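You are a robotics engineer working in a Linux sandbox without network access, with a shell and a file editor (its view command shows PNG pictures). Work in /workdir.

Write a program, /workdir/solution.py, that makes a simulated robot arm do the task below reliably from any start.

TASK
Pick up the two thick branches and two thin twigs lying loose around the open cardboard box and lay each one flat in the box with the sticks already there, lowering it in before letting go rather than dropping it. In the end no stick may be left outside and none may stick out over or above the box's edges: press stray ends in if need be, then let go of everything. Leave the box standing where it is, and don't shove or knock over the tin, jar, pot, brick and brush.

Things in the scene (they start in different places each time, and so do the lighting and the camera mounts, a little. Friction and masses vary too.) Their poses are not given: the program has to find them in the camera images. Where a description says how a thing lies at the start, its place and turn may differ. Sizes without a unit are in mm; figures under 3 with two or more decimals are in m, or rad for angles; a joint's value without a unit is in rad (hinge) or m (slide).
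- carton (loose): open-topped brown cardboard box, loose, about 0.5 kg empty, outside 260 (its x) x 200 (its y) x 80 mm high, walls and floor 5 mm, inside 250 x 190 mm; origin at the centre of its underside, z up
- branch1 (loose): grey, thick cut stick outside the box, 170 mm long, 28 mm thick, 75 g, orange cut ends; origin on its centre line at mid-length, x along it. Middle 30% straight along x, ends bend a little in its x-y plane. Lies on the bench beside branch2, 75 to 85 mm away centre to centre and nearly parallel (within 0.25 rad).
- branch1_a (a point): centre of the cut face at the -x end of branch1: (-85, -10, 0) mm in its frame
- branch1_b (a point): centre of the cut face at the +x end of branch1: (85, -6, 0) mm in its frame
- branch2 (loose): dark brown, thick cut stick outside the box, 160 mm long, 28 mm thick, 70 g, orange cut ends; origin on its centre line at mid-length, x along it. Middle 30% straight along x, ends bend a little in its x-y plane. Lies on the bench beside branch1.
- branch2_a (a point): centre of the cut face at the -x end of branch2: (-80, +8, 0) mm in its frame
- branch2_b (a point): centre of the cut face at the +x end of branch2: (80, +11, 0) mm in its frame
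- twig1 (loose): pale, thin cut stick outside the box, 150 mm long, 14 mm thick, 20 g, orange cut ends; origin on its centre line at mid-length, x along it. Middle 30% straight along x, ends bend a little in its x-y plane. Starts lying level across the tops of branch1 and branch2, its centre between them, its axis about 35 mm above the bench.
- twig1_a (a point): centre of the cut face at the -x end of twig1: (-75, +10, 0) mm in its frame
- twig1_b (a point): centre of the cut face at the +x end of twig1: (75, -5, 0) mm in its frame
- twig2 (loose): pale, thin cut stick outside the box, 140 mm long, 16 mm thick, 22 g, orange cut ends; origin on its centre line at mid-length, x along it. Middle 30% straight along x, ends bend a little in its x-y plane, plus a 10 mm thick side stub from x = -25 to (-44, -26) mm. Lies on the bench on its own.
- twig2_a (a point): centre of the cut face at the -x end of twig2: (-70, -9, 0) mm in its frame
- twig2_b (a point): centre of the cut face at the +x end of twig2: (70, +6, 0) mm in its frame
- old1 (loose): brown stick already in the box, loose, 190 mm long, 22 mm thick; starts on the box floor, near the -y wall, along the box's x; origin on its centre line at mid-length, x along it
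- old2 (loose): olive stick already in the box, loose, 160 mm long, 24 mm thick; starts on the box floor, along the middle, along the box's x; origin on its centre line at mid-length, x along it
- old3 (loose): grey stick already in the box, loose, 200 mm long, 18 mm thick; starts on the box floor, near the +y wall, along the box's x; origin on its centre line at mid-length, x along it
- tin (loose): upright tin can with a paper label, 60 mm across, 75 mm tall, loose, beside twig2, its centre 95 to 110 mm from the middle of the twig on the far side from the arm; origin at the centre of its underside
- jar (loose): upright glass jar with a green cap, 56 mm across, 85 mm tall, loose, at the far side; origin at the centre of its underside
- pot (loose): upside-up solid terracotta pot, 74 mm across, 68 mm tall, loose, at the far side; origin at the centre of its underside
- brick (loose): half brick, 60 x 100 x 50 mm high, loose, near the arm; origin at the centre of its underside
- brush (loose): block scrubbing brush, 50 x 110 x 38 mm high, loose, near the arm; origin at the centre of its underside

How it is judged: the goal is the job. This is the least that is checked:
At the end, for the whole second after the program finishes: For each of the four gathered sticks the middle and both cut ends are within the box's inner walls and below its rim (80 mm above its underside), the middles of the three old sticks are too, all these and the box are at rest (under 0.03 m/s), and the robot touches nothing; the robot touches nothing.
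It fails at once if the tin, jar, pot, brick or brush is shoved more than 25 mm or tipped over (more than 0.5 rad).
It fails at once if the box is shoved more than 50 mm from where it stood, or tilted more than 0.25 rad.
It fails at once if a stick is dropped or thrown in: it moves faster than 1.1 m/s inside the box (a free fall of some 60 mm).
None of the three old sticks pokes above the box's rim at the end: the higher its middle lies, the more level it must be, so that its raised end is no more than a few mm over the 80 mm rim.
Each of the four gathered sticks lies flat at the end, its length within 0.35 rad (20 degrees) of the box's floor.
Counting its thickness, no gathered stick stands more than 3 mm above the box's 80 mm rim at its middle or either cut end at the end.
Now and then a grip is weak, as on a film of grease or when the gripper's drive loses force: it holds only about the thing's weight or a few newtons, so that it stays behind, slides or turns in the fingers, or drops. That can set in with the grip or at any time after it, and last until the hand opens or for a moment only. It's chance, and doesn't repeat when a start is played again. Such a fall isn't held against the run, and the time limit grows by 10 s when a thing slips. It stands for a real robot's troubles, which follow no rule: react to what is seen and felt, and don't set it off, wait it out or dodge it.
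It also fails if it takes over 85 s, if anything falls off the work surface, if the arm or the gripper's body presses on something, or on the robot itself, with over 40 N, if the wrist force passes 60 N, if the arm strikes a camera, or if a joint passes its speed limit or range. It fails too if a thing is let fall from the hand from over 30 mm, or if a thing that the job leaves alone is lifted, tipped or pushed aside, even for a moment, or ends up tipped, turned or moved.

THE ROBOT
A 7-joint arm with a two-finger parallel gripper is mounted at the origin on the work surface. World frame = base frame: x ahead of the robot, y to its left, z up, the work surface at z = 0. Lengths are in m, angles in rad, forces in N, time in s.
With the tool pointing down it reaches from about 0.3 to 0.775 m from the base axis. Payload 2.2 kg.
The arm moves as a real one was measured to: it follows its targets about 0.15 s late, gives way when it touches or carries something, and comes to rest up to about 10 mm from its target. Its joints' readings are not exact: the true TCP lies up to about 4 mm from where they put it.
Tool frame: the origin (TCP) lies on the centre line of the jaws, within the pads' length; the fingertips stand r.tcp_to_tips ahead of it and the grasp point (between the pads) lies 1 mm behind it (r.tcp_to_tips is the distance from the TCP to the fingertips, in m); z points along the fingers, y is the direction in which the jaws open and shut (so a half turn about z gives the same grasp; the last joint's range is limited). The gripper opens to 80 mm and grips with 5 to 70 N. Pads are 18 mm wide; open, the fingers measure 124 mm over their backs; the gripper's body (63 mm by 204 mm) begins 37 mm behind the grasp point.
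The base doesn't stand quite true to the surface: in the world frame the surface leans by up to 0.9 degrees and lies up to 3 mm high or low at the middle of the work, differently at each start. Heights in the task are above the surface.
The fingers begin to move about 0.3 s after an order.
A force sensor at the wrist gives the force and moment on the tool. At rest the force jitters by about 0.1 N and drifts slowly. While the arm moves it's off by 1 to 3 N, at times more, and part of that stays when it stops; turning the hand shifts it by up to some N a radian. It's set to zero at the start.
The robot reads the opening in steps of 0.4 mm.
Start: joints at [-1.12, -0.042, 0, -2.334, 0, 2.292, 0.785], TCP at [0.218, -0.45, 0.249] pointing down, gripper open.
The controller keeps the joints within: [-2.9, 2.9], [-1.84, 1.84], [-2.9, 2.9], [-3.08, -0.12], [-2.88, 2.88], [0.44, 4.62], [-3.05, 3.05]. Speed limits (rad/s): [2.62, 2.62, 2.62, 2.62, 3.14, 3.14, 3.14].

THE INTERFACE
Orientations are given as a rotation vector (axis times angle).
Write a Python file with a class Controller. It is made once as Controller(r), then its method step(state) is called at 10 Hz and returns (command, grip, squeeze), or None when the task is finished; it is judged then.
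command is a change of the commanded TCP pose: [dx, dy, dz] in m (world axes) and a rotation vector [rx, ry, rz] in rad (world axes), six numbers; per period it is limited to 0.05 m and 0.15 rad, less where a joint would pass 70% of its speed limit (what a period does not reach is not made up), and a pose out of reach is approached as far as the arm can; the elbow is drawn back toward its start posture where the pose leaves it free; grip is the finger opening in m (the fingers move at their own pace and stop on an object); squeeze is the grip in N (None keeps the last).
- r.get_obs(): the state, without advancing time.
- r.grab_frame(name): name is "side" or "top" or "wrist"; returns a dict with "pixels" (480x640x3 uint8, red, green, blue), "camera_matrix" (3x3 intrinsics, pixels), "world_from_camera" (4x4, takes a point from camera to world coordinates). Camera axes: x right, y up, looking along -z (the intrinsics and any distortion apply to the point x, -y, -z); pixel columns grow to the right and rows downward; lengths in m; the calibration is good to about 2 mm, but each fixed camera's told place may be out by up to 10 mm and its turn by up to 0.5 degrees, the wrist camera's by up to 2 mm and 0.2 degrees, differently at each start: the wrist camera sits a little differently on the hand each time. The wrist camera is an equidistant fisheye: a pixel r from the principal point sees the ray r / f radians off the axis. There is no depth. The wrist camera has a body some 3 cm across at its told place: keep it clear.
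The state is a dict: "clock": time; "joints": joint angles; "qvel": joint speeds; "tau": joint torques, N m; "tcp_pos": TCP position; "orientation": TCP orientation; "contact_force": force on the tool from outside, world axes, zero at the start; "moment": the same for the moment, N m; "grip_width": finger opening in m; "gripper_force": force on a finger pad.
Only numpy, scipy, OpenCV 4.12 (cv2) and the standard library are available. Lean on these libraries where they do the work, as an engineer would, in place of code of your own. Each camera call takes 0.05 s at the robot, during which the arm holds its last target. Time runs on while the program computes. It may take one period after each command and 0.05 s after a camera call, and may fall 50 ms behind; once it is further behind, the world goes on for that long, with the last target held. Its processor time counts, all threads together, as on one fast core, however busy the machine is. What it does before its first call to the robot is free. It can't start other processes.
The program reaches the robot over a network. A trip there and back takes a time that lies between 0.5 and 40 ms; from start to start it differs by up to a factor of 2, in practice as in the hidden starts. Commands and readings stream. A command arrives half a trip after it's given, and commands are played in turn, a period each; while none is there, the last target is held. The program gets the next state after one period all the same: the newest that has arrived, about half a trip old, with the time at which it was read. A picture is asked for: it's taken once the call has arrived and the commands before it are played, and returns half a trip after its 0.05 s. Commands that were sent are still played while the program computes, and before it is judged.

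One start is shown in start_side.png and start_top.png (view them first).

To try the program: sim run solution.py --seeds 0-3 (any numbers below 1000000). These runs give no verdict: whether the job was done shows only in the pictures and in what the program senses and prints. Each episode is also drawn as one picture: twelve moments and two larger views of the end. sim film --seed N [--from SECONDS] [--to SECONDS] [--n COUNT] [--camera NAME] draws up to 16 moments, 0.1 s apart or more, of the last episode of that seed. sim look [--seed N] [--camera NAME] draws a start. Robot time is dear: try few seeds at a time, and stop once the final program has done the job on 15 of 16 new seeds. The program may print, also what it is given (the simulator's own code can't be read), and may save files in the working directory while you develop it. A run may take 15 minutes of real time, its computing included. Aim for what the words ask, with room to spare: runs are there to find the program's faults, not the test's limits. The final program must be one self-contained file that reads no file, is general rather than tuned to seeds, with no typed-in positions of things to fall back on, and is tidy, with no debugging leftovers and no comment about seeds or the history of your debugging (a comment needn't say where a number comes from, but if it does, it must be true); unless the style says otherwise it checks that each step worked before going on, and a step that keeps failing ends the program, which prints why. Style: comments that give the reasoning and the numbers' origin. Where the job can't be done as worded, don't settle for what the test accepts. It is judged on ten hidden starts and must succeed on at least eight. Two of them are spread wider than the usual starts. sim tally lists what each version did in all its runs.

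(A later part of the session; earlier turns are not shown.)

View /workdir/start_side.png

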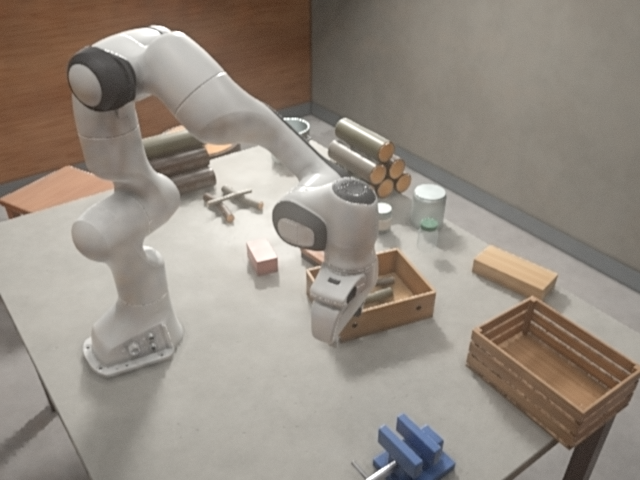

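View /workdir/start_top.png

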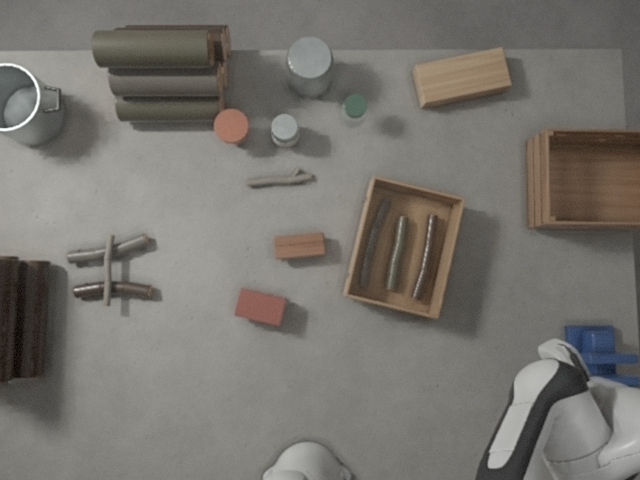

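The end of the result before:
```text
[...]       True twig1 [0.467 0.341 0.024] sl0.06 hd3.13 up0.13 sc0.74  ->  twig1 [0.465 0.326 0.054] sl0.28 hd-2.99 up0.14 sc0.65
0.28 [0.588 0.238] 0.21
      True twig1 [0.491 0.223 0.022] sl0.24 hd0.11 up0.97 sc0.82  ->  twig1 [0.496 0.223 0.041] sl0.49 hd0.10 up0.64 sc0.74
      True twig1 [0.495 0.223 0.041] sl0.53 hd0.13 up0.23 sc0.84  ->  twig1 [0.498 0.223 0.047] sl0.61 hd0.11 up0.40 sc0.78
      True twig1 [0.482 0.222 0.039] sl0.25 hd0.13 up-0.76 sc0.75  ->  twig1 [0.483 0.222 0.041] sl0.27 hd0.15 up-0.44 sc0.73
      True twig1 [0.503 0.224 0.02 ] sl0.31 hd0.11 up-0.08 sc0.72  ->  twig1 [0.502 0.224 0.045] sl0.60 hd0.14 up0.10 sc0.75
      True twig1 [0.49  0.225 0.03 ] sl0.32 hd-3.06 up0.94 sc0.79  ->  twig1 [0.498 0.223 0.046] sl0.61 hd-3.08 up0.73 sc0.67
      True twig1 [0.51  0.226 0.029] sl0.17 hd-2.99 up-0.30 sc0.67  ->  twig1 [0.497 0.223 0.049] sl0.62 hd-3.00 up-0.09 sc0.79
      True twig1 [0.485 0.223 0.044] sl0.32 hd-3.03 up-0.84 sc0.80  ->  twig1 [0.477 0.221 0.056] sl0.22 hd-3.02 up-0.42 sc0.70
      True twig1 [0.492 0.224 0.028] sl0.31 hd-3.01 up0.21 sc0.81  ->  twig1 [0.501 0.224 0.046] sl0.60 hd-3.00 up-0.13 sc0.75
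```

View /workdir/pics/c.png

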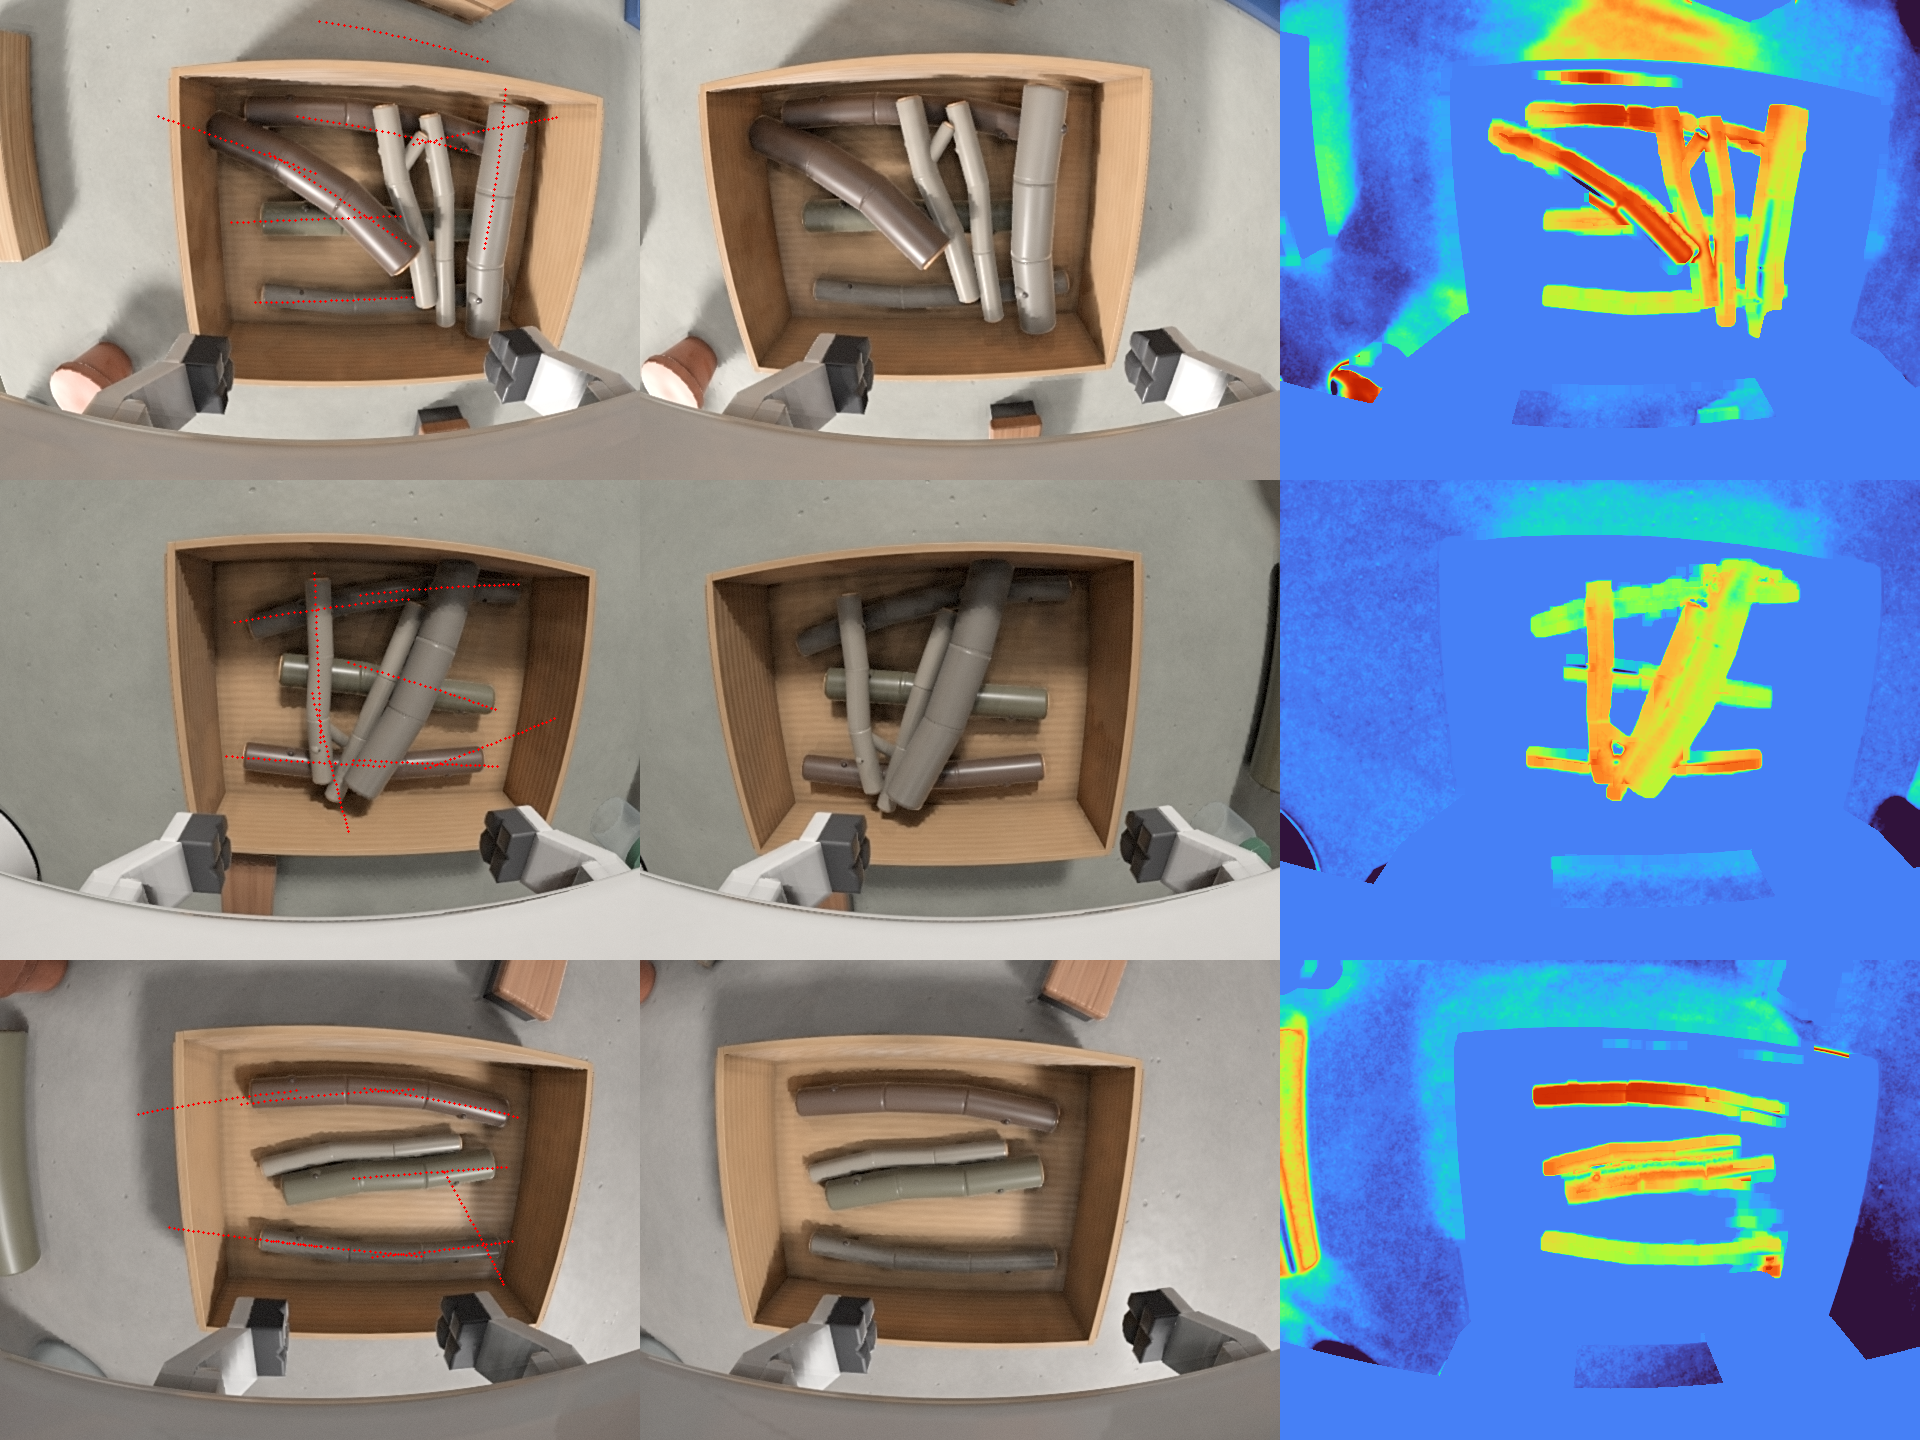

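```bash
cd /workdir && cat > /tmp/e.py <<'E'
import sys; sys.path.insert(0,'/workdir/dev')
from ed import Ed
e=Ed()
e.rep('''    allowed = np.linalg.norm(grid - centre''','''    for stick in known if fallen else []:       # two side by side would make no stripe
        rays = np.dstack([grid, np.full(image.shape, level)]) - view.eye
        at_stick = view.eye + rays * (stick.pos[2] - view.eye[2]) / (level - view.eye[2])
        image[stick.plan_gap(at_stick) < stick.kind.radius] = 0
    allowed = np.linalg.norm(grid - centre''')
e.rep('''        if not fallen:
            for fit in fits:''','''        if fallen and fits:     # a sloping stick takes a second round to close in on
            fits.append(refit_stick(views, max(fits, key=lambda s: s.score - min(needed(s), 1)), FALLEN))
        if not fallen:
            for fit in fits:''')
e.save()
E
python3 /tmp/e.py; cd dev; cat > d7.py <<'E'
from lib import *
for f in sorted(glob.glob('/workdir/data/run_*.pkl')+glob.glob('/workdir/data/old2/run_*.pkl')):
    R=pickle.load(open(f,'rb')); box=None
    for name,a,o,t in R['calls']:
        if name=='fit_box': box=de(R,o)[0]
        if name=='find_sticks' and a[4] and box:
            a=de(R,a); o=de(R,o); ex=[x for x in a[5:] if x is not None]
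            t0=time.process_time(); n=find_sticks(*a[:5],box.needed_score,*ex); dt=time.process_time()-t0
            d=len(n)!=len(o) or any(abs(x.score-y.score)>.08 or np.linalg.norm(x.pos-y.pos)>.01 for x,y in zip(n,o))
            if d: print(f[14:],'%.1f %.2fs'%(t,dt),bool(ex),[short(x) for x in n],'WAS',[short(x) for x in o])
E
python3 d7.py
```

```text
old2/run_12470.pkl 65.1 0.29s True [] WAS ['twig1 [ 0.482 -0.341  0.052] sl0.05 hd1.42 up0.02 sc0.63']
old2/run_18134.pkl 76.5 0.54s True [] WAS ['twig1 [ 0.581 -0.399  0.04 ] sl0.14 hd-3.06 up0.99 sc0.62']
old2/run_35882.pkl 41.4 0.33s True [] WAS ['twig1 [0.472 0.368 0.033] sl0.35 hd2.03 up0.36 sc0.69']
old2/run_35882.pkl 50.5 0.80s False [] WAS ['twig1 [0.396 0.375 0.014] sl0.01 hd2.25 up1.00 sc0.87']
old2/run_46975.pkl 11.5 1.58s False [] WAS ['twig1 [0.489 0.221 0.044] sl0.37 hd0.10 up0.68 sc0.76']
old2/run_46975.pkl 23.6 1.69s False [] WAS ['twig1 [0.453 0.293 0.031] sl0.05 hd0.30 up-0.79 sc0.72']
old2/run_46975.pkl 42.4 0.54s True [] WAS ['twig1 [0.488 0.253 0.048] sl0.42 hd-0.13 up0.75 sc0.67']
old2/run_46975.pkl 55.4 0.83s False [] WAS ['twig1 [0.456 0.316 0.031] sl0.04 hd-2.88 up-0.59 sc0.70']
old2/run_46975.pkl 70.4 0.53s True [] WAS ['twig1 [0.482 0.273 0.045] sl0.25 hd3.11 up0.31 sc0.72']
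old2/run_52184.pkl 59.0 0.82s False [] WAS ['branch2 [ 0.44  -0.306  0.042] sl0.05 hd-0.40 up0.26 sc0.60']
run_51042.pkl 40.4 0.78s False ['branch1 [0.483 0.253 0.046] sl0.08 hd1.23 up-0.99 sc0.82'] WAS []
```

```bash
cd /workdir && awk 'length>100{print FILENAME":"NR": "$0}' solution.py; python3 -m pyflakes solution.py 2>&1 | head; wc -l solution.py; grep -n -i 'seed\|debug\|todo' solution.py; for n in $(grep -oE '^(def|class) [A-Za-z_]+|^    def [a-z_]+|^[A-Z_0-9]+ =' solution.py | sed -E 's/^ *(def|class) //; s/ =//'); do c=$(grep -cw $n solution.py); [ $c -lt 2 ] && echo unused $n; done
```

```text
solution.py:223:         if self.outside(stick.pos) < 0 and spine[:, 2].min() - stick.kind.radius < self.pos[2] - 0.008:
solution.py:297:             self.cardboard = np.clip(np.maximum((yellow - 0.105) / 0.055, (self.tint - 0.3) / 0.1), 0, 1)
solution.py:378:         left, right = (correlate(image, core - strip(patch, side * (radius + 0.008), (0.014, 0.004)))
solution.py:426:         points.append((centre + kind.radius * (np.cos(angle) * towards + np.sin(angle) * across))[..., -2:, :])
solution.py:516:     change, hits = fit_edges(views, [view.layers for view in views], outline, sigma, reaches, strength)
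solution.py:604:     beyond = stick.ends()[:, None] + np.multiply.outer(np.outer([-1, 1], [0.006, 0.014, 0.022]), axis)
solution.py:607:     score = np.nan_to_num(on, nan=0.6).mean(1) - 0.3 * np.nan_to_num(np.maximum(off, 0), nan=0.4).mean(1)
solution.py:659:             fits.append(refit_stick(views, max(fits, key=lambda s: s.score - min(needed(s), 1)), FALLEN))
solution.py:670:     return max((c for c in sets if not any(a.same_as(b, view.eye) for a, b in itertools.combinations(c, 2))),
solution.py:740:         self.offsets.append((stick.pos[:2], shifts[np.tanh((inner - outer) / 0.05).mean(1).argmax(), :2]))
solution.py:846:             + (roll / 0.08) ** 2 + (lean / 0.1) ** 2 + (high / 0.002) ** 2 + 0.3 * abs(yaw - hand_yaw))
solution.py:879:                                        + shortfall(stick_distance(hand, others + [stick]), 0.006), np.inf)
solution.py:919:         points = carry_points(hand, poses[..., :3], tool_axes(poses[:, 0])[:, None]).reshape(len(turn), -1, 3)
solution.py:920:         gaps = np.minimum(scene.distance(points, box, bench_z), stick_distance(points, others) + 0.004)
solution.py:921:         cost = 2 * shortfall(gaps, 0.016) + 10 * abs(lean) + 0.3 * abs(yaw - hand_yaw) + 10 * (side == 0)
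solution.py:951:     held = Stick(kind, *held.nudged(np.array([0, 0, 0, 0, tilt + pitch, 0]), np.zeros(3), np.eye(3)))
solution.py:962:     runs_off = (rolls * x > 0) & ((x + rolls < support[0] + 0.005) | (x + rolls > support[1] - 0.005))
solution.py:966:             + (roll / 0.15) ** 2 + 1500 * raised + abs(yaw - hand_yaw) + 6 * (runs_off & kind.thick))
solution.py:983:                    + shortfall(-box.outside(stick) - kind.radius * abs(np.sin(skew[i, None])), 0.008))
solution.py:1020:             self.trim = np.clip(self.trim + 0.25 * self.error(pose) * [1, 1, 0, 1, 1, 1], -limit, limit)
solution.py:1096:         """Go straight to a pose at 50 mm/s, stopping at any force that a loose stick can't explain."""
solution.py:1344:         met = yield from arm.lower(np.r_[grasp.pose[:2], clear - 0.01, grasp.pose[3:]], z, z + 0.008)
solution.py:1386:             above = np.r_[pose[:2], self.box.pos[2] + max(CLOSE_HEIGHT, BOX_RIM + 0.02 - sag), pose[3:]]
1418 solution.py
unused Controller
```

```bash
cd /workdir && cat > /tmp/e.py <<'E'
import sys; sys.path.insert(0,'/workdir/dev')
from ed import Ed
e=Ed()
e.rep('''        if self.outside(stick.pos) < 0 and spine[:, 2].min() - stick.kind.radius < self.pos[2] - 0.008:
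''','''        sunk = self.pos[2] + stick.kind.radius - spine[:, 2].min()
        if self.outside(stick.pos) < 0 and sunk > 0.008:
''')
e.rep('''            self.cardboard = np.clip(np.maximum((yellow - 0.105) / 0.055, (self.tint - 0.3) / 0.1), 0, 1)
''','''            self.cardboard = np.maximum((yellow - 0.105) / 0.055, (self.tint - 0.3) / 0.1).clip(0, 1)
''')
e.rep("self.cardboard = np.maximum((yellow - 0.105) / 0.055, (self.tint - 0.3) / 0.1).clip(0, 1)","self.cardboard = np.clip(\n                np.maximum((yellow - 0.105) / 0.055, (self.tint - 0.3) / 0.1), 0, 1)")
e.between("        left, right = (correlate(image, core","        scores.append(correlate",'''        flanks = (strip(patch, side * (radius + 0.008), (0.014, 0.004)) for side in (-1, 1))
        ridge = np.minimum(*(correlate(image, core - flank) for flank in flanks))
''')
e.rep('''        points.append((centre + kind.radius * (np.cos(angle) * towards + np.sin(angle) * across))[..., -2:, :])
''','''        arc = centre + kind.radius * (np.cos(angle) * towards + np.sin(angle) * across)
        points.append(arc[..., -2:, :])
''')
e.rep('''    change, hits = fit_edges(views, [view.layers for view in views], outline, sigma, reaches, strength)
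''','''    images = [view.layers for view in views]
    change, hits = fit_edges(views, images, outline, sigma, reaches, strength)
''')
e.between("    beyond = stick.ends()[:, None]","    return replace(stick, pos=stick.pos + shifts",'''    beyond = np.vstack([end + np.outer([0.006, 0.014, 0.022], way * axis)
                        for end, way in zip(stick.ends(), (-1, 1))])
    on, off = (np.tanh(view.read(view.layers, points + shifts[:, None])[..., 0] / 0.3)
               for points in (stick.spine()[:21], beyond))
    # Points hidden by the hand count as undecided.
    score = (np.nan_to_num(on, nan=0.6).mean(1)
             - 0.3 * np.nan_to_num(np.maximum(off, 0), nan=0.4).mean(1))
''')
e.rep('''            fits.append(refit_stick(views, max(fits, key=lambda s: s.score - min(needed(s), 1)), FALLEN))
''','''            nearest = max(fits, key=lambda s: s.score - min(needed(s), 1))
            fits.append(refit_stick(views, nearest, FALLEN))
''')
e.between("    return max((c for c in sets if not any","\n\n# ----",'''    sets = (sticks for sticks in sets
            if not any(a.same_as(b, view.eye) for a, b in itertools.combinations(sticks, 2)))
    return max(sets, key=lambda sticks: sum(s.score - GOOD_FIT for s in sticks))
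''')
e.rep('''        self.offsets.append((stick.pos[:2], shifts[np.tanh((inner - outer) / 0.05).mean(1).argmax(), :2]))
''','''        shift = shifts[np.tanh((inner - outer) / 0.05).mean(1).argmax(), :2]
        self.offsets.append((stick.pos[:2], shift))
''')
e.rep("stick.pos[:2] + self.offsets[-1][1], axis","stick.pos[:2] + shift, axis")
e.rep('''(high / 0.002) ** 2 + 0.3 * abs(yaw - hand_yaw))''','''(high / 0.002) ** 2
            + 0.3 * abs(yaw - hand_yaw))''')
e.between("            penalty[likely] = np.where(free","        return penalty\n",'''            tight = (2 * shortfall(fixed, 0.016) + shortfall(swing, 0.008)
                     + shortfall(stick_distance(hand, others + [stick]), 0.006))
            penalty[likely] = np.where(free, tight, np.inf)
''')
e.between("        points = carry_points(hand, poses[..., :3]","        cost[np.isnan(cost)",'''        points = carry_points(hand, poses[..., :3], tool_axes(poses[:, 0])[:, None])
        points = points.reshape(len(turn), -1, 3)
        gaps = np.minimum(scene.distance(points, box, bench_z),
                          stick_distance(points, others) + 0.004)
        cost = (2 * shortfall(gaps, 0.016) + 10 * abs(lean) + 0.3 * abs(yaw - hand_yaw)
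                + 10 * (side == 0))
''')
e.rep('''    held = Stick(kind, *held.nudged(np.array([0, 0, 0, 0, tilt + pitch, 0]), np.zeros(3), np.eye(3)))
''','''    pivoted = np.array([0, 0, 0, 0, tilt + pitch, 0])
    held = Stick(kind, *held.nudged(pivoted, np.zeros(3), np.eye(3)))
''')
e.rep('''    runs_off = (rolls * x > 0) & ((x + rolls < support[0] + 0.005) | (x + rolls > support[1] - 0.005))
''','''    runs_off = (rolls * x > 0) & (abs(x + rolls - np.mean(support)) > np.ptp(support) / 2 - 0.005)
''')
e.rep(''' + abs(yaw - hand_yaw) + 6 * (runs_off & kind.thick))''',''' + abs(yaw - hand_yaw)
            + 6 * (runs_off & kind.thick))''')
e.rep('''        penalty = (shortfall(walls, 0.011)''','''        within = -box.outside(stick) - kind.radius * abs(np.sin(skew[i, None]))
        penalty = (shortfall(walls, 0.011)''')
e.rep('''                   + 0.5 * shortfall(beside, 0.010)
                   + shortfall(-box.outside(stick) - kind.radius * abs(np.sin(skew[i, None])), 0.008))
''','''                   + 0.5 * shortfall(beside, 0.010) + shortfall(within, 0.008))
''')
e.rep('''            self.trim = np.clip(self.trim + 0.25 * self.error(pose) * [1, 1, 0, 1, 1, 1], -limit, limit)
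''','''            error = self.error(pose) * [1, 1, 0, 1, 1, 1]
            self.trim = np.clip(self.trim + 0.25 * error, -limit, limit)
''')
e.rep("stopping at any force that a loose stick can't explain.","stopping at a force too great for a loose stick.")
e.rep('''        met = yield from arm.lower(np.r_[grasp.pose[:2], clear - 0.01, grasp.pose[3:]], z, z + 0.008)
''','''        above = np.r_[grasp.pose[:2], clear - 0.01, grasp.pose[3:]]
        met = yield from arm.lower(above, z, z + 0.008)
''')
e.rep('''            above = np.r_[pose[:2], self.box.pos[2] + max(CLOSE_HEIGHT, BOX_RIM + 0.02 - sag), pose[3:]]
''','''            height = self.box.pos[2] + max(CLOSE_HEIGHT, BOX_RIM + 0.02 - sag)
            above = np.r_[pose[:2], height, pose[3:]]
''')
e.rep('''def shortfall(gaps, wanted):
    """Cost of the least gap per option: none at `wanted`, 9 at a quarter of it."""
''','''def shortfall(gaps, wanted):
    """Cost of the least gap per option: none at `wanted`, 9 at a quarter of it.

    The planners add these to terms (deviation / tolerable deviation)^2. The tolerances and
    weights are judgement, not measurement; only the hard limits beside them rule options out.
    """
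''')
e.save()
E
python3 /tmp/e.py; awk 'length>100' solution.py; cp solution.py dev/v7.py; python3 dev/t6.py | head -3; sim run solution.py --seeds 100-107 2>&1 | cut -c1-200
```

```text
0 sc0.73 t0.01 clr 16 swing 17 s 28 skew 0.38 open 45 z 8.0 pitch/roll [0. 0.]
1 sc0.73 t0.02 clr 21 swing 8 s 28 skew 0.62 open 54 z 8.0 pitch/roll [0. 0.]
2 sc0.73 t0.02 clr 17 swing 10 s 28 skew 0.62 open 54 z 8.0 pitch/roll [0. 0.]
seed 100: ran (69.62 s, 3.95 s of it while the program computed)
  peaks (forces smoothed over 0.04 s; joint_speed as a share of its limit): {'wrist_N': 6.0, 'joint_speed': 0.49}
  printed:
     67.9 s  all four sticks lie flat in the box
seed 101: ran (66.14 s, 3.17 s of it while the program computed)
  peaks (forces smoothed over 0.04 s; joint_speed as a share of its limit): {'wrist_N': 6.57, 'joint_speed': 0.43}
  printed:
     24.1 s  twig2: the grip is weak, gripping again
     64.3 s  all four sticks lie flat in the box
seed 102: ran (71.37 s, 5.71 s of it while the program computed)
  peaks (forces smoothed over 0.04 s; joint_speed as a share of its limit): {'wrist_N': 7.71, 'joint_speed': 0.59}
  printed:
     68.4 s  twig2 can't be made out; taking it to lie where it was
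     68.4 s  all four sticks lie flat in the box
seed 103: ran (77.1 s, 5.42 s of it while the program computed)
  peaks (forces smoothed over 0.04 s; joint_speed as a share of its limit): {'wrist_N': 11.44, 'joint_speed': 0.44}
  printed:
     40.6 s  branch1: it slipped from the fingers
     73.7 s  twig2 can't be made out; taking it to lie where it was
     73.7 s  all four sticks lie flat in the box
seed 104: ran (63.49 s, 3.12 s of it while the program computed)
  peaks (forces smoothed over 0.04 s; joint_speed as a share of its limit): {'wrist_N': 8.81, 'joint_speed': 0.44}
  printed:
     61.7 s  all four sticks lie flat in the box
seed 105: ran (63.06 s, 2.99 s of it while the program computed)
  peaks (forces smoothed over 0.04 s; joint_speed as a share of its limit): {'wrist_N': 5.77, 'joint_speed': 0.57}
  printed:
     61.4 s  all four sticks lie flat in the box
seed 106: ran (60.88 s, 3.33 s of it while the program computed)
  peaks (forces smoothed over 0.04 s; joint_speed as a share of its limit): {'wrist_N': 5.26, 'joint_speed': 0.4}
  printed:
     59.0 s  all four sticks lie flat in the box
seed 107: ran (74.08 s, 8.47 s of it while the program computed)
  peaks (forces smoothed over 0.04 s; joint_speed as a share of its limit): {'wrist_N': 6.5, 'joint_speed': 0.45}
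  printed:
     18.7 s  twig2 can't be made out; taking it to lie where it was
     35.7 s  twig2 can't be made out; taking it to lie where it was
     52.4 s  twig2 can't be made out; taking it to lie where it was
     71.0 s  twig2 can't be made out; taking it to lie where it was
     71.0 s  all four sticks lie flat in the box
seed 100 drawn, picture: /workdir/pics/film_142_100.png
seed 101 drawn, picture: /workdir/pics/film_142_101.png
seed 102 drawn, picture: /workdir/pics/film_142_102.png
seed 103 drawn, picture: /workdir/pics/film_142_103.png
seed 104 drawn, picture: /workdir/pics/film_142_104.png
seed 105 drawn, picture: /workdir/pics/film_142_105.png
seed 106 drawn, picture: /workdir/pics/film_142_106.png
seed 107 drawn, picture: /workdir/pics/film_142_107.png
8 run
```

```bash
cd /workdir; cat > dev/fin.py <<'E'
import cv2,sys,glob,numpy as np,os
ims=[]
for s in sys.argv[1:]:
    f=max(glob.glob('/workdir/pics/film_*_%s.png'%s),key=os.path.getmtime); im=cv2.imread(f)[675:].copy()
    cv2.putText(im,s,(10,435),0,1,(0,255,255),2); ims.append(im)
cv2.imwrite('/workdir/pics/c.png',cv2.resize(np.vstack([np.hstack(ims[i:i+2]) for i in range(0,len(ims),2)]),None,fx=.85,fy=.85,interpolation=cv2.INTER_AREA))
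E
python3 dev/fin.py 100 101 102 103 104 105 106 107; sim tally | tail -4
```

View /workdir/pics/c.png

```text
version 6, dev/run.py: 8 runs, on seeds 8,10-12,22,29,45,52; peak wrist force 13 N, highest fall 6 mm, largest shift of a thing to be left alone 0 mm
version 7, dev/run.py: 8 runs, on seeds 8,10-12,22,29,45,52; peak wrist force 42 N, highest fall 110 mm, largest shift of a thing to be left alone 40 mm
version 8, dev/run.py: 6 runs, on seeds 12,22,52,80-82; peak wrist force 9 N, highest fall 107 mm, largest shift of a thing to be left alone 0 mm
version 9, solution.py as it stands: 8 runs, on seeds 100-107; peak wrist force 11 N, highest fall 5 mm, largest shift of a thing to be left alone 0 mm
```

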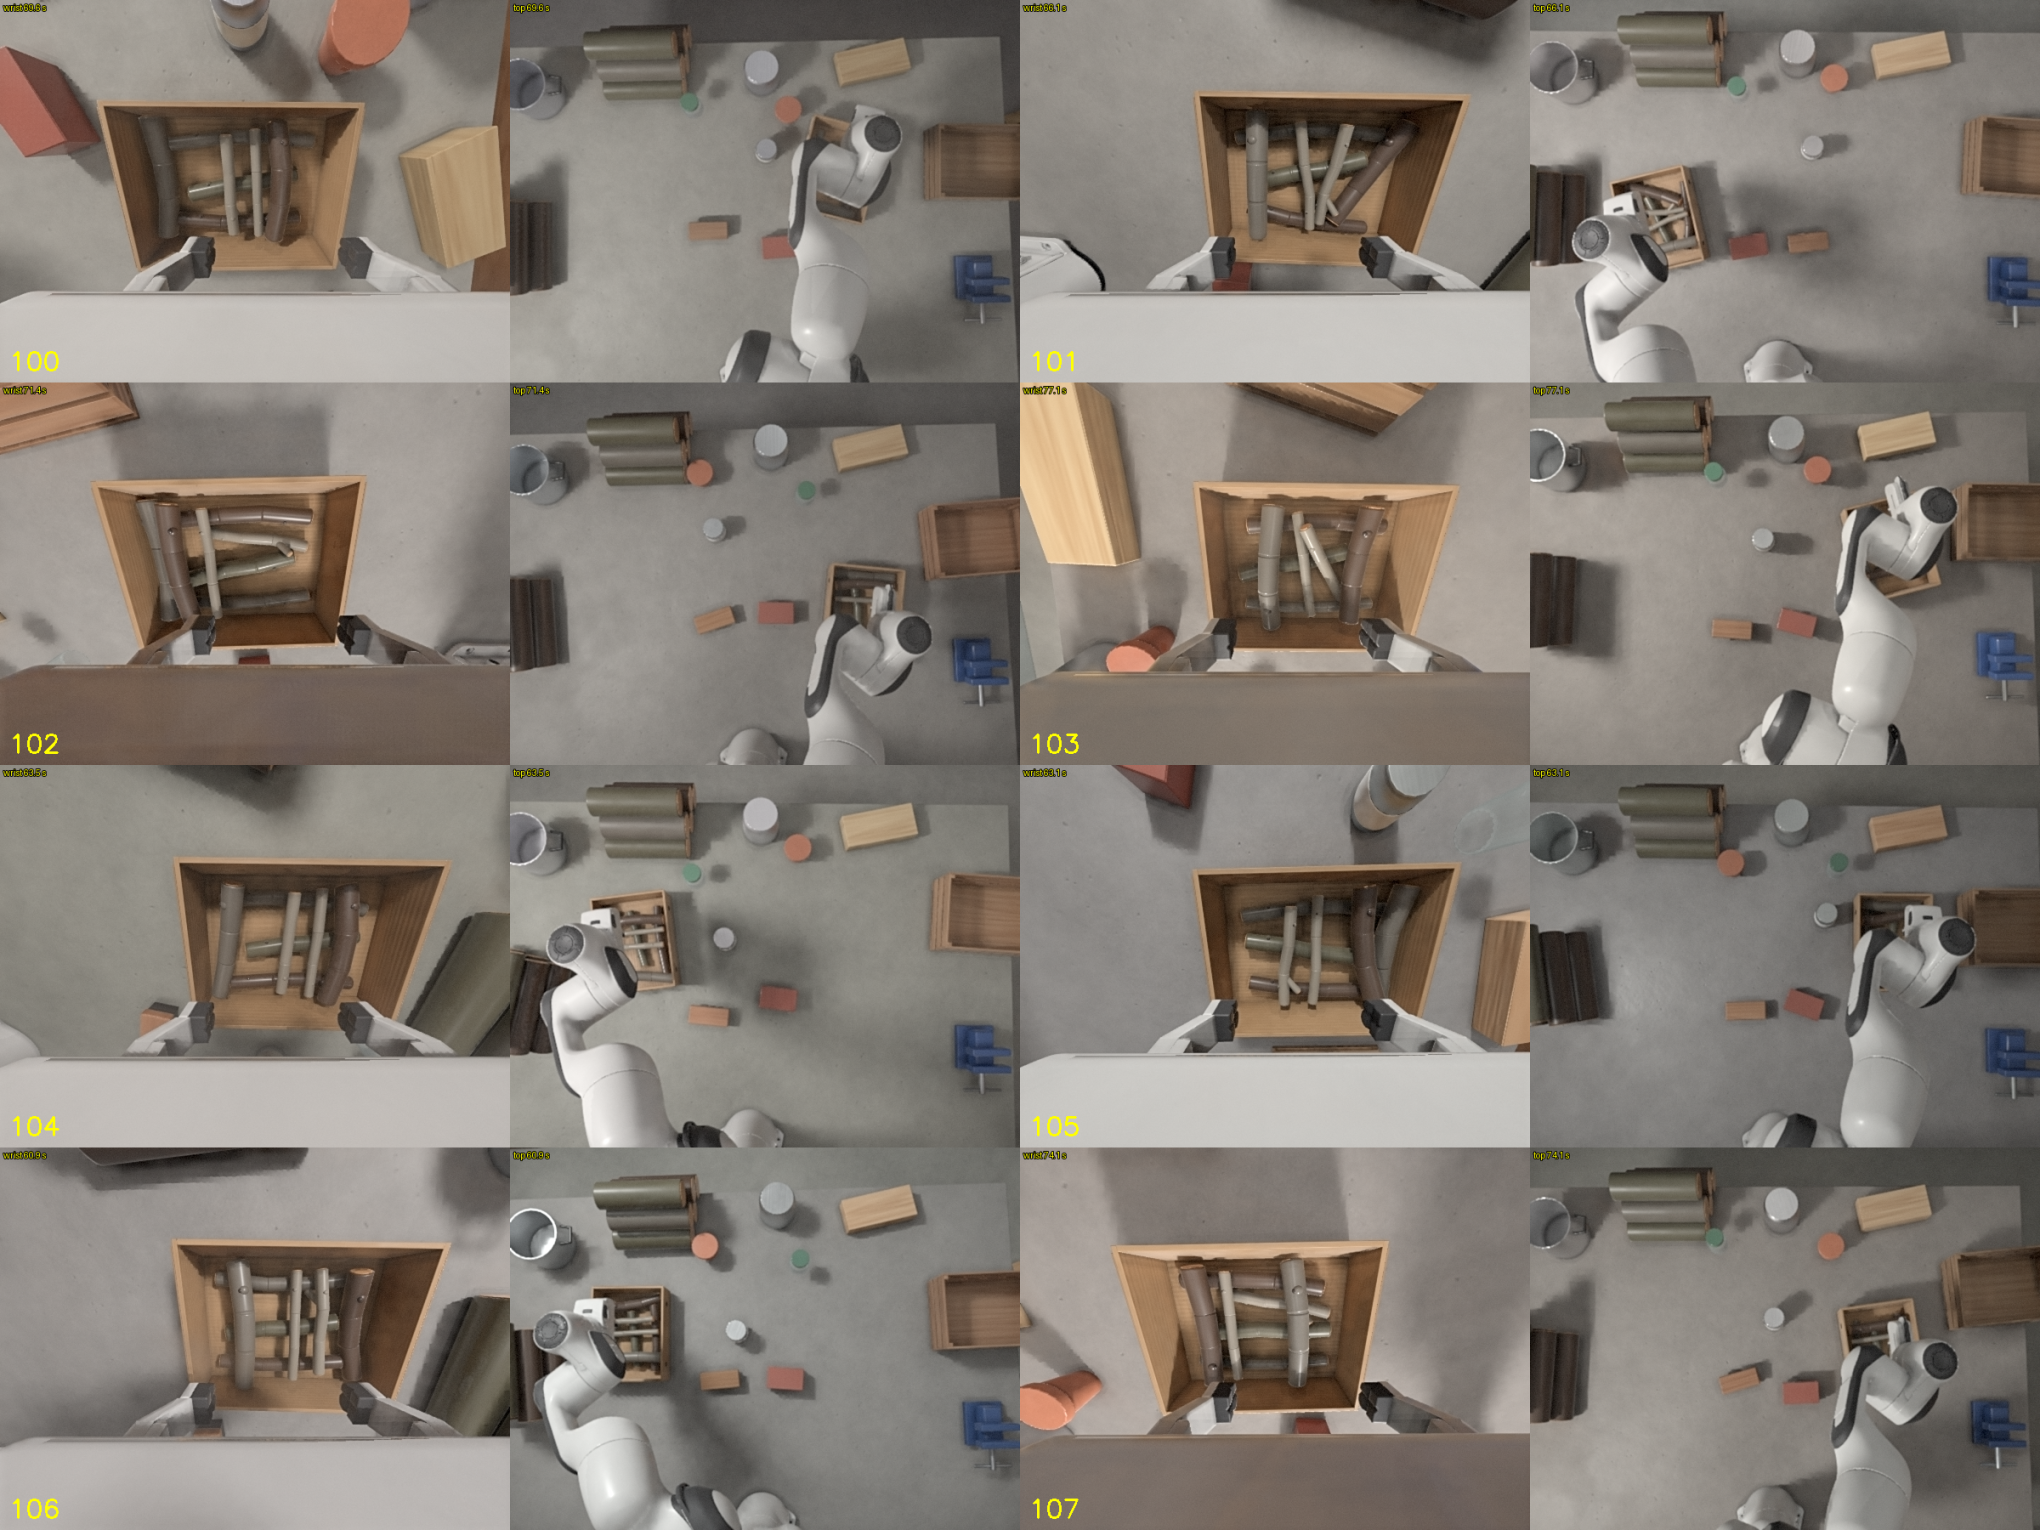

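```bash
cd /workdir; mkdir -p data/old3; mv data/run_* data/old3/; python3 dev/mk.py; sim run dev/run.py --seeds 102,103,107 2>&1 | cut -c1-200 | grep -v drawn; grep -h 'twig2\|\*\*\*\|plan_place' data/run_*.txt | cut -c1-170
```

```text
seed 102: ran (68.07 s, 3.65 s of it while the program computed)
  peaks (forces smoothed over 0.04 s; joint_speed as a share of its limit): {'wrist_N': 7.61, 'joint_speed': 0.59}
  printed:
     66.0 s  all four sticks lie flat in the box
    rec 61742
seed 103: ran (68.54 s, 3.19 s of it while the program computed)
  peaks (forces smoothed over 0.04 s; joint_speed as a share of its limit): {'wrist_N': 11.45, 'joint_speed': 0.44}
  printed:
     66.7 s  all four sticks lie flat in the box
    rec 67785
seed 107: ran (67.74 s, 3.67 s of it while the program computed)
  peaks (forces smoothed over 0.04 s; joint_speed as a share of its limit): {'wrist_N': 6.16, 'joint_speed': 0.44}
  printed:
     66.0 s  all four sticks lie flat in the box
    rec 34668
3 run
 12.6 plan_place[0.04s] [ 0.467 -0.319  0.036  1.801 -0.003 -0.06 ]
 14.9 plan_place[0.04s] [ 0.465 -0.313  0.041  1.801  0.026  0.   ]
 22.1 find_sticks[0.22s] twig2 [ 0.65  -0.027  0.014] sl0.00 hd-1.41 up1.00 sc0.94
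 22.1 plan_grasp[0.01s] pose [ 0.65  -0.034  0.014  2.129  0.     0.   ] open 0.049 held twig2 [ 0.007 -0.     0.   ] sl0.00 hd3.03 up-1.00 sc0.00
 23.3 refit_stick[0.02s] twig2 [ 0.651 -0.027  0.011] sl0.00 hd-1.40 up1.00 sc0.91
 23.3 plan_grasp[0.01s] pose [ 0.651 -0.034  0.011  2.131  0.     0.   ] open 0.049 held twig2 [ 0.007 -0.     0.   ] sl0.00 hd3.03 up-1.00 sc0.00
 27.4 plan_place[0.04s] [ 0.441 -0.325  0.041  1.607 -0.002  0.12 ]
 28.8 fit_held[0.02s] twig2 [0.011 0.    0.   ] sl0.04 hd3.05 up-0.99 sc0.67
 28.8 plan_place[0.05s] [ 0.441 -0.33   0.042  1.626  0.043  0.12 ]
 34.1 refit_stick[0.03s] twig2 [ 0.429 -0.321  0.04 ] sl0.01 hd-1.36 up-0.26 sc0.87
 34.1 find_sticks[0.41s] twig2 [ 0.429 -0.321  0.04 ] sl0.01 hd-1.36 up-0.24 sc0.87
 41.4 plan_place[0.04s] [ 0.519 -0.307  0.047  1.691  0.016 -0.18 ]
 44.2 plan_place[0.04s] [ 0.519 -0.306  0.05   1.693 -0.007 -0.12 ]
 49.7 refit_stick[0.03s] twig2 [ 0.429 -0.321  0.04 ] sl0.01 hd-1.35 up-0.13 sc0.87
 57.0 plan_place[0.07s] [ 0.385 -0.326  0.047  1.697 -0.025  0.18 ]
 59.8 plan_place[0.08s] [ 0.385 -0.327  0.045  1.701  0.006  0.18 ]
 66.0 refit_stick[0.04s] twig2 [ 0.435 -0.32   0.039] sl0.01 hd-1.40 up0.36 sc0.89
 66.0 *** all four sticks lie flat in the box
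  3.4 find_sticks[0.86s] twig2 [0.586 0.005 0.011] sl0.00 hd2.79 up1.00 sc0.97
  3.4 plan_grasp[0.01s] pose [0.561 0.017 0.011 0.04  0.    0.   ] open 0.045 held twig2 [ 0.028  0.003 -0.   ] sl0.00 hd-3.13 up-1.00 sc0.00
  5.8 refit_stick[0.02s] twig2 [0.586 0.006 0.01 ] sl0.02 hd2.79 up1.00 sc0.96
  5.8 plan_grasp[0.01s] pose [0.568 0.005 0.01  0.107 0.    0.   ] open 0.071 held twig2 [ 0.021  0.001 -0.   ] sl0.02 hd3.10 up-1.00 sc0.00
 10.2 plan_place[0.03s] [ 0.388 -0.324  0.037  1.421  0.016  0.   ]
 11.8 fit_held[0.02s] twig2 [0.022 0.001 0.003] sl0.02 hd3.12 up-0.99 sc0.74
 11.8 plan_place[0.04s] [ 0.378 -0.338  0.039  1.43   0.023  0.   ]
 17.4 refit_stick[0.04s] twig2 [ 0.375 -0.316  0.032] sl0.01 hd-1.47 up0.14 sc0.87
 17.4 find_sticks[0.33s] twig2 [ 0.375 -0.316  0.032] sl0.01 hd-1.47 up0.14 sc0.87
 25.6 plan_place[0.05s] [ 0.414 -0.319  0.035  1.553  0.002 -0.18 ]
 27.8 plan_place[0.05s] [ 0.416 -0.317  0.034  1.562  0.018 -0.18 ]
 33.4 refit_stick[0.03s] twig2 [ 0.373 -0.316  0.033] sl0.03 hd-1.43 up-0.08 sc0.87
 40.8 plan_place[0.04s] [ 0.465 -0.326  0.042  1.43  -0.014 -0.18 ]
 43.6 plan_place[0.04s] [ 0.466 -0.326  0.041  1.43   0.007 -0.18 ]
 49.5 refit_stick[0.03s] twig2 [ 0.372 -0.316  0.033] sl0.03 hd-1.40 up-0.11 sc0.86
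 57.4 plan_place[0.04s] [ 0.325 -0.31   0.041  1.585 -0.019  0.12 ]
 60.6 plan_place[0.05s] [ 0.325 -0.311  0.039  1.575  0.026  0.18 ]
 66.0 refit_stick[0.03s] twig2 [ 0.379 -0.317  0.033] sl0.01 hd-1.39 up0.43 sc0.83
 66.0 *** all four sticks lie flat in the box
 11.0 plan_place[0.04s] [ 0.538 -0.306  0.036  1.906 -0.009  0.06 ]
 13.3 plan_place[0.05s] [ 0.563 -0.326  0.037  1.897  0.023 -0.06 ]
 20.5 find_sticks[0.21s] twig2 [0.485 0.001 0.002] sl0.00 hd1.96 up1.00 sc0.95
 20.5 plan_grasp[0.02s] pose [0.483 0.041 0.002 2.229 0.    0.   ] open 0.064 held twig2 [-0.035 -0.003 -0.   ] sl0.00 hd0.02 up-1.00 sc0.00
 21.6 refit_stick[0.02s] twig2 [0.486 0.002 0.002] sl0.01 hd1.96 up1.00 sc0.92
 21.6 plan_grasp[0.02s] pose [0.483 0.042 0.001 2.228 0.    0.   ] open 0.064 held twig2 [-0.035 -0.003 -0.001] sl0.01 hd0.02 up-1.00 sc0.00
 25.9 plan_place[0.04s] [ 0.51  -0.305  0.038  1.82  -0.014  0.18 ]
 27.5 fit_held[0.14s] twig2 [-0.029 -0.004 -0.005] sl0.08 hd0.04 up-1.00 sc0.45
 27.5 plan_place[0.07s] [ 0.512 -0.312  0.031  1.848  0.079  0.24 ]
 34.4 refit_stick[0.03s] twig2 [ 0.529 -0.341  0.035] sl0.13 hd2.06 up-0.17 sc0.89
 34.4 find_sticks[0.35s] twig2 [ 0.529 -0.341  0.035] sl0.13 hd2.06 up-0.18 sc0.89
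 41.0 plan_place[0.04s] [ 0.61  -0.318  0.045  1.784 -0.016 -0.12 ]
 43.4 plan_place[0.04s] [ 0.61  -0.317  0.044  1.787  0.02  -0.12 ]
 49.0 refit_stick[0.08s] twig2 [ 0.528 -0.341  0.035] sl0.18 hd2.17 up-0.21 sc0.88
 55.9 plan_place[0.10s] [ 0.483 -0.349  0.044 -1.353 -0.016 -0.18 ]
 59.9 plan_place[0.11s] [ 0.482 -0.344  0.042 -1.352  0.026 -0.18 ]
 66.7 refit_stick[0.03s] twig2 [ 0.529 -0.335  0.036] sl0.12 hd2.22 up-0.40 sc0.81
 66.7 *** all four sticks lie flat in the box
```

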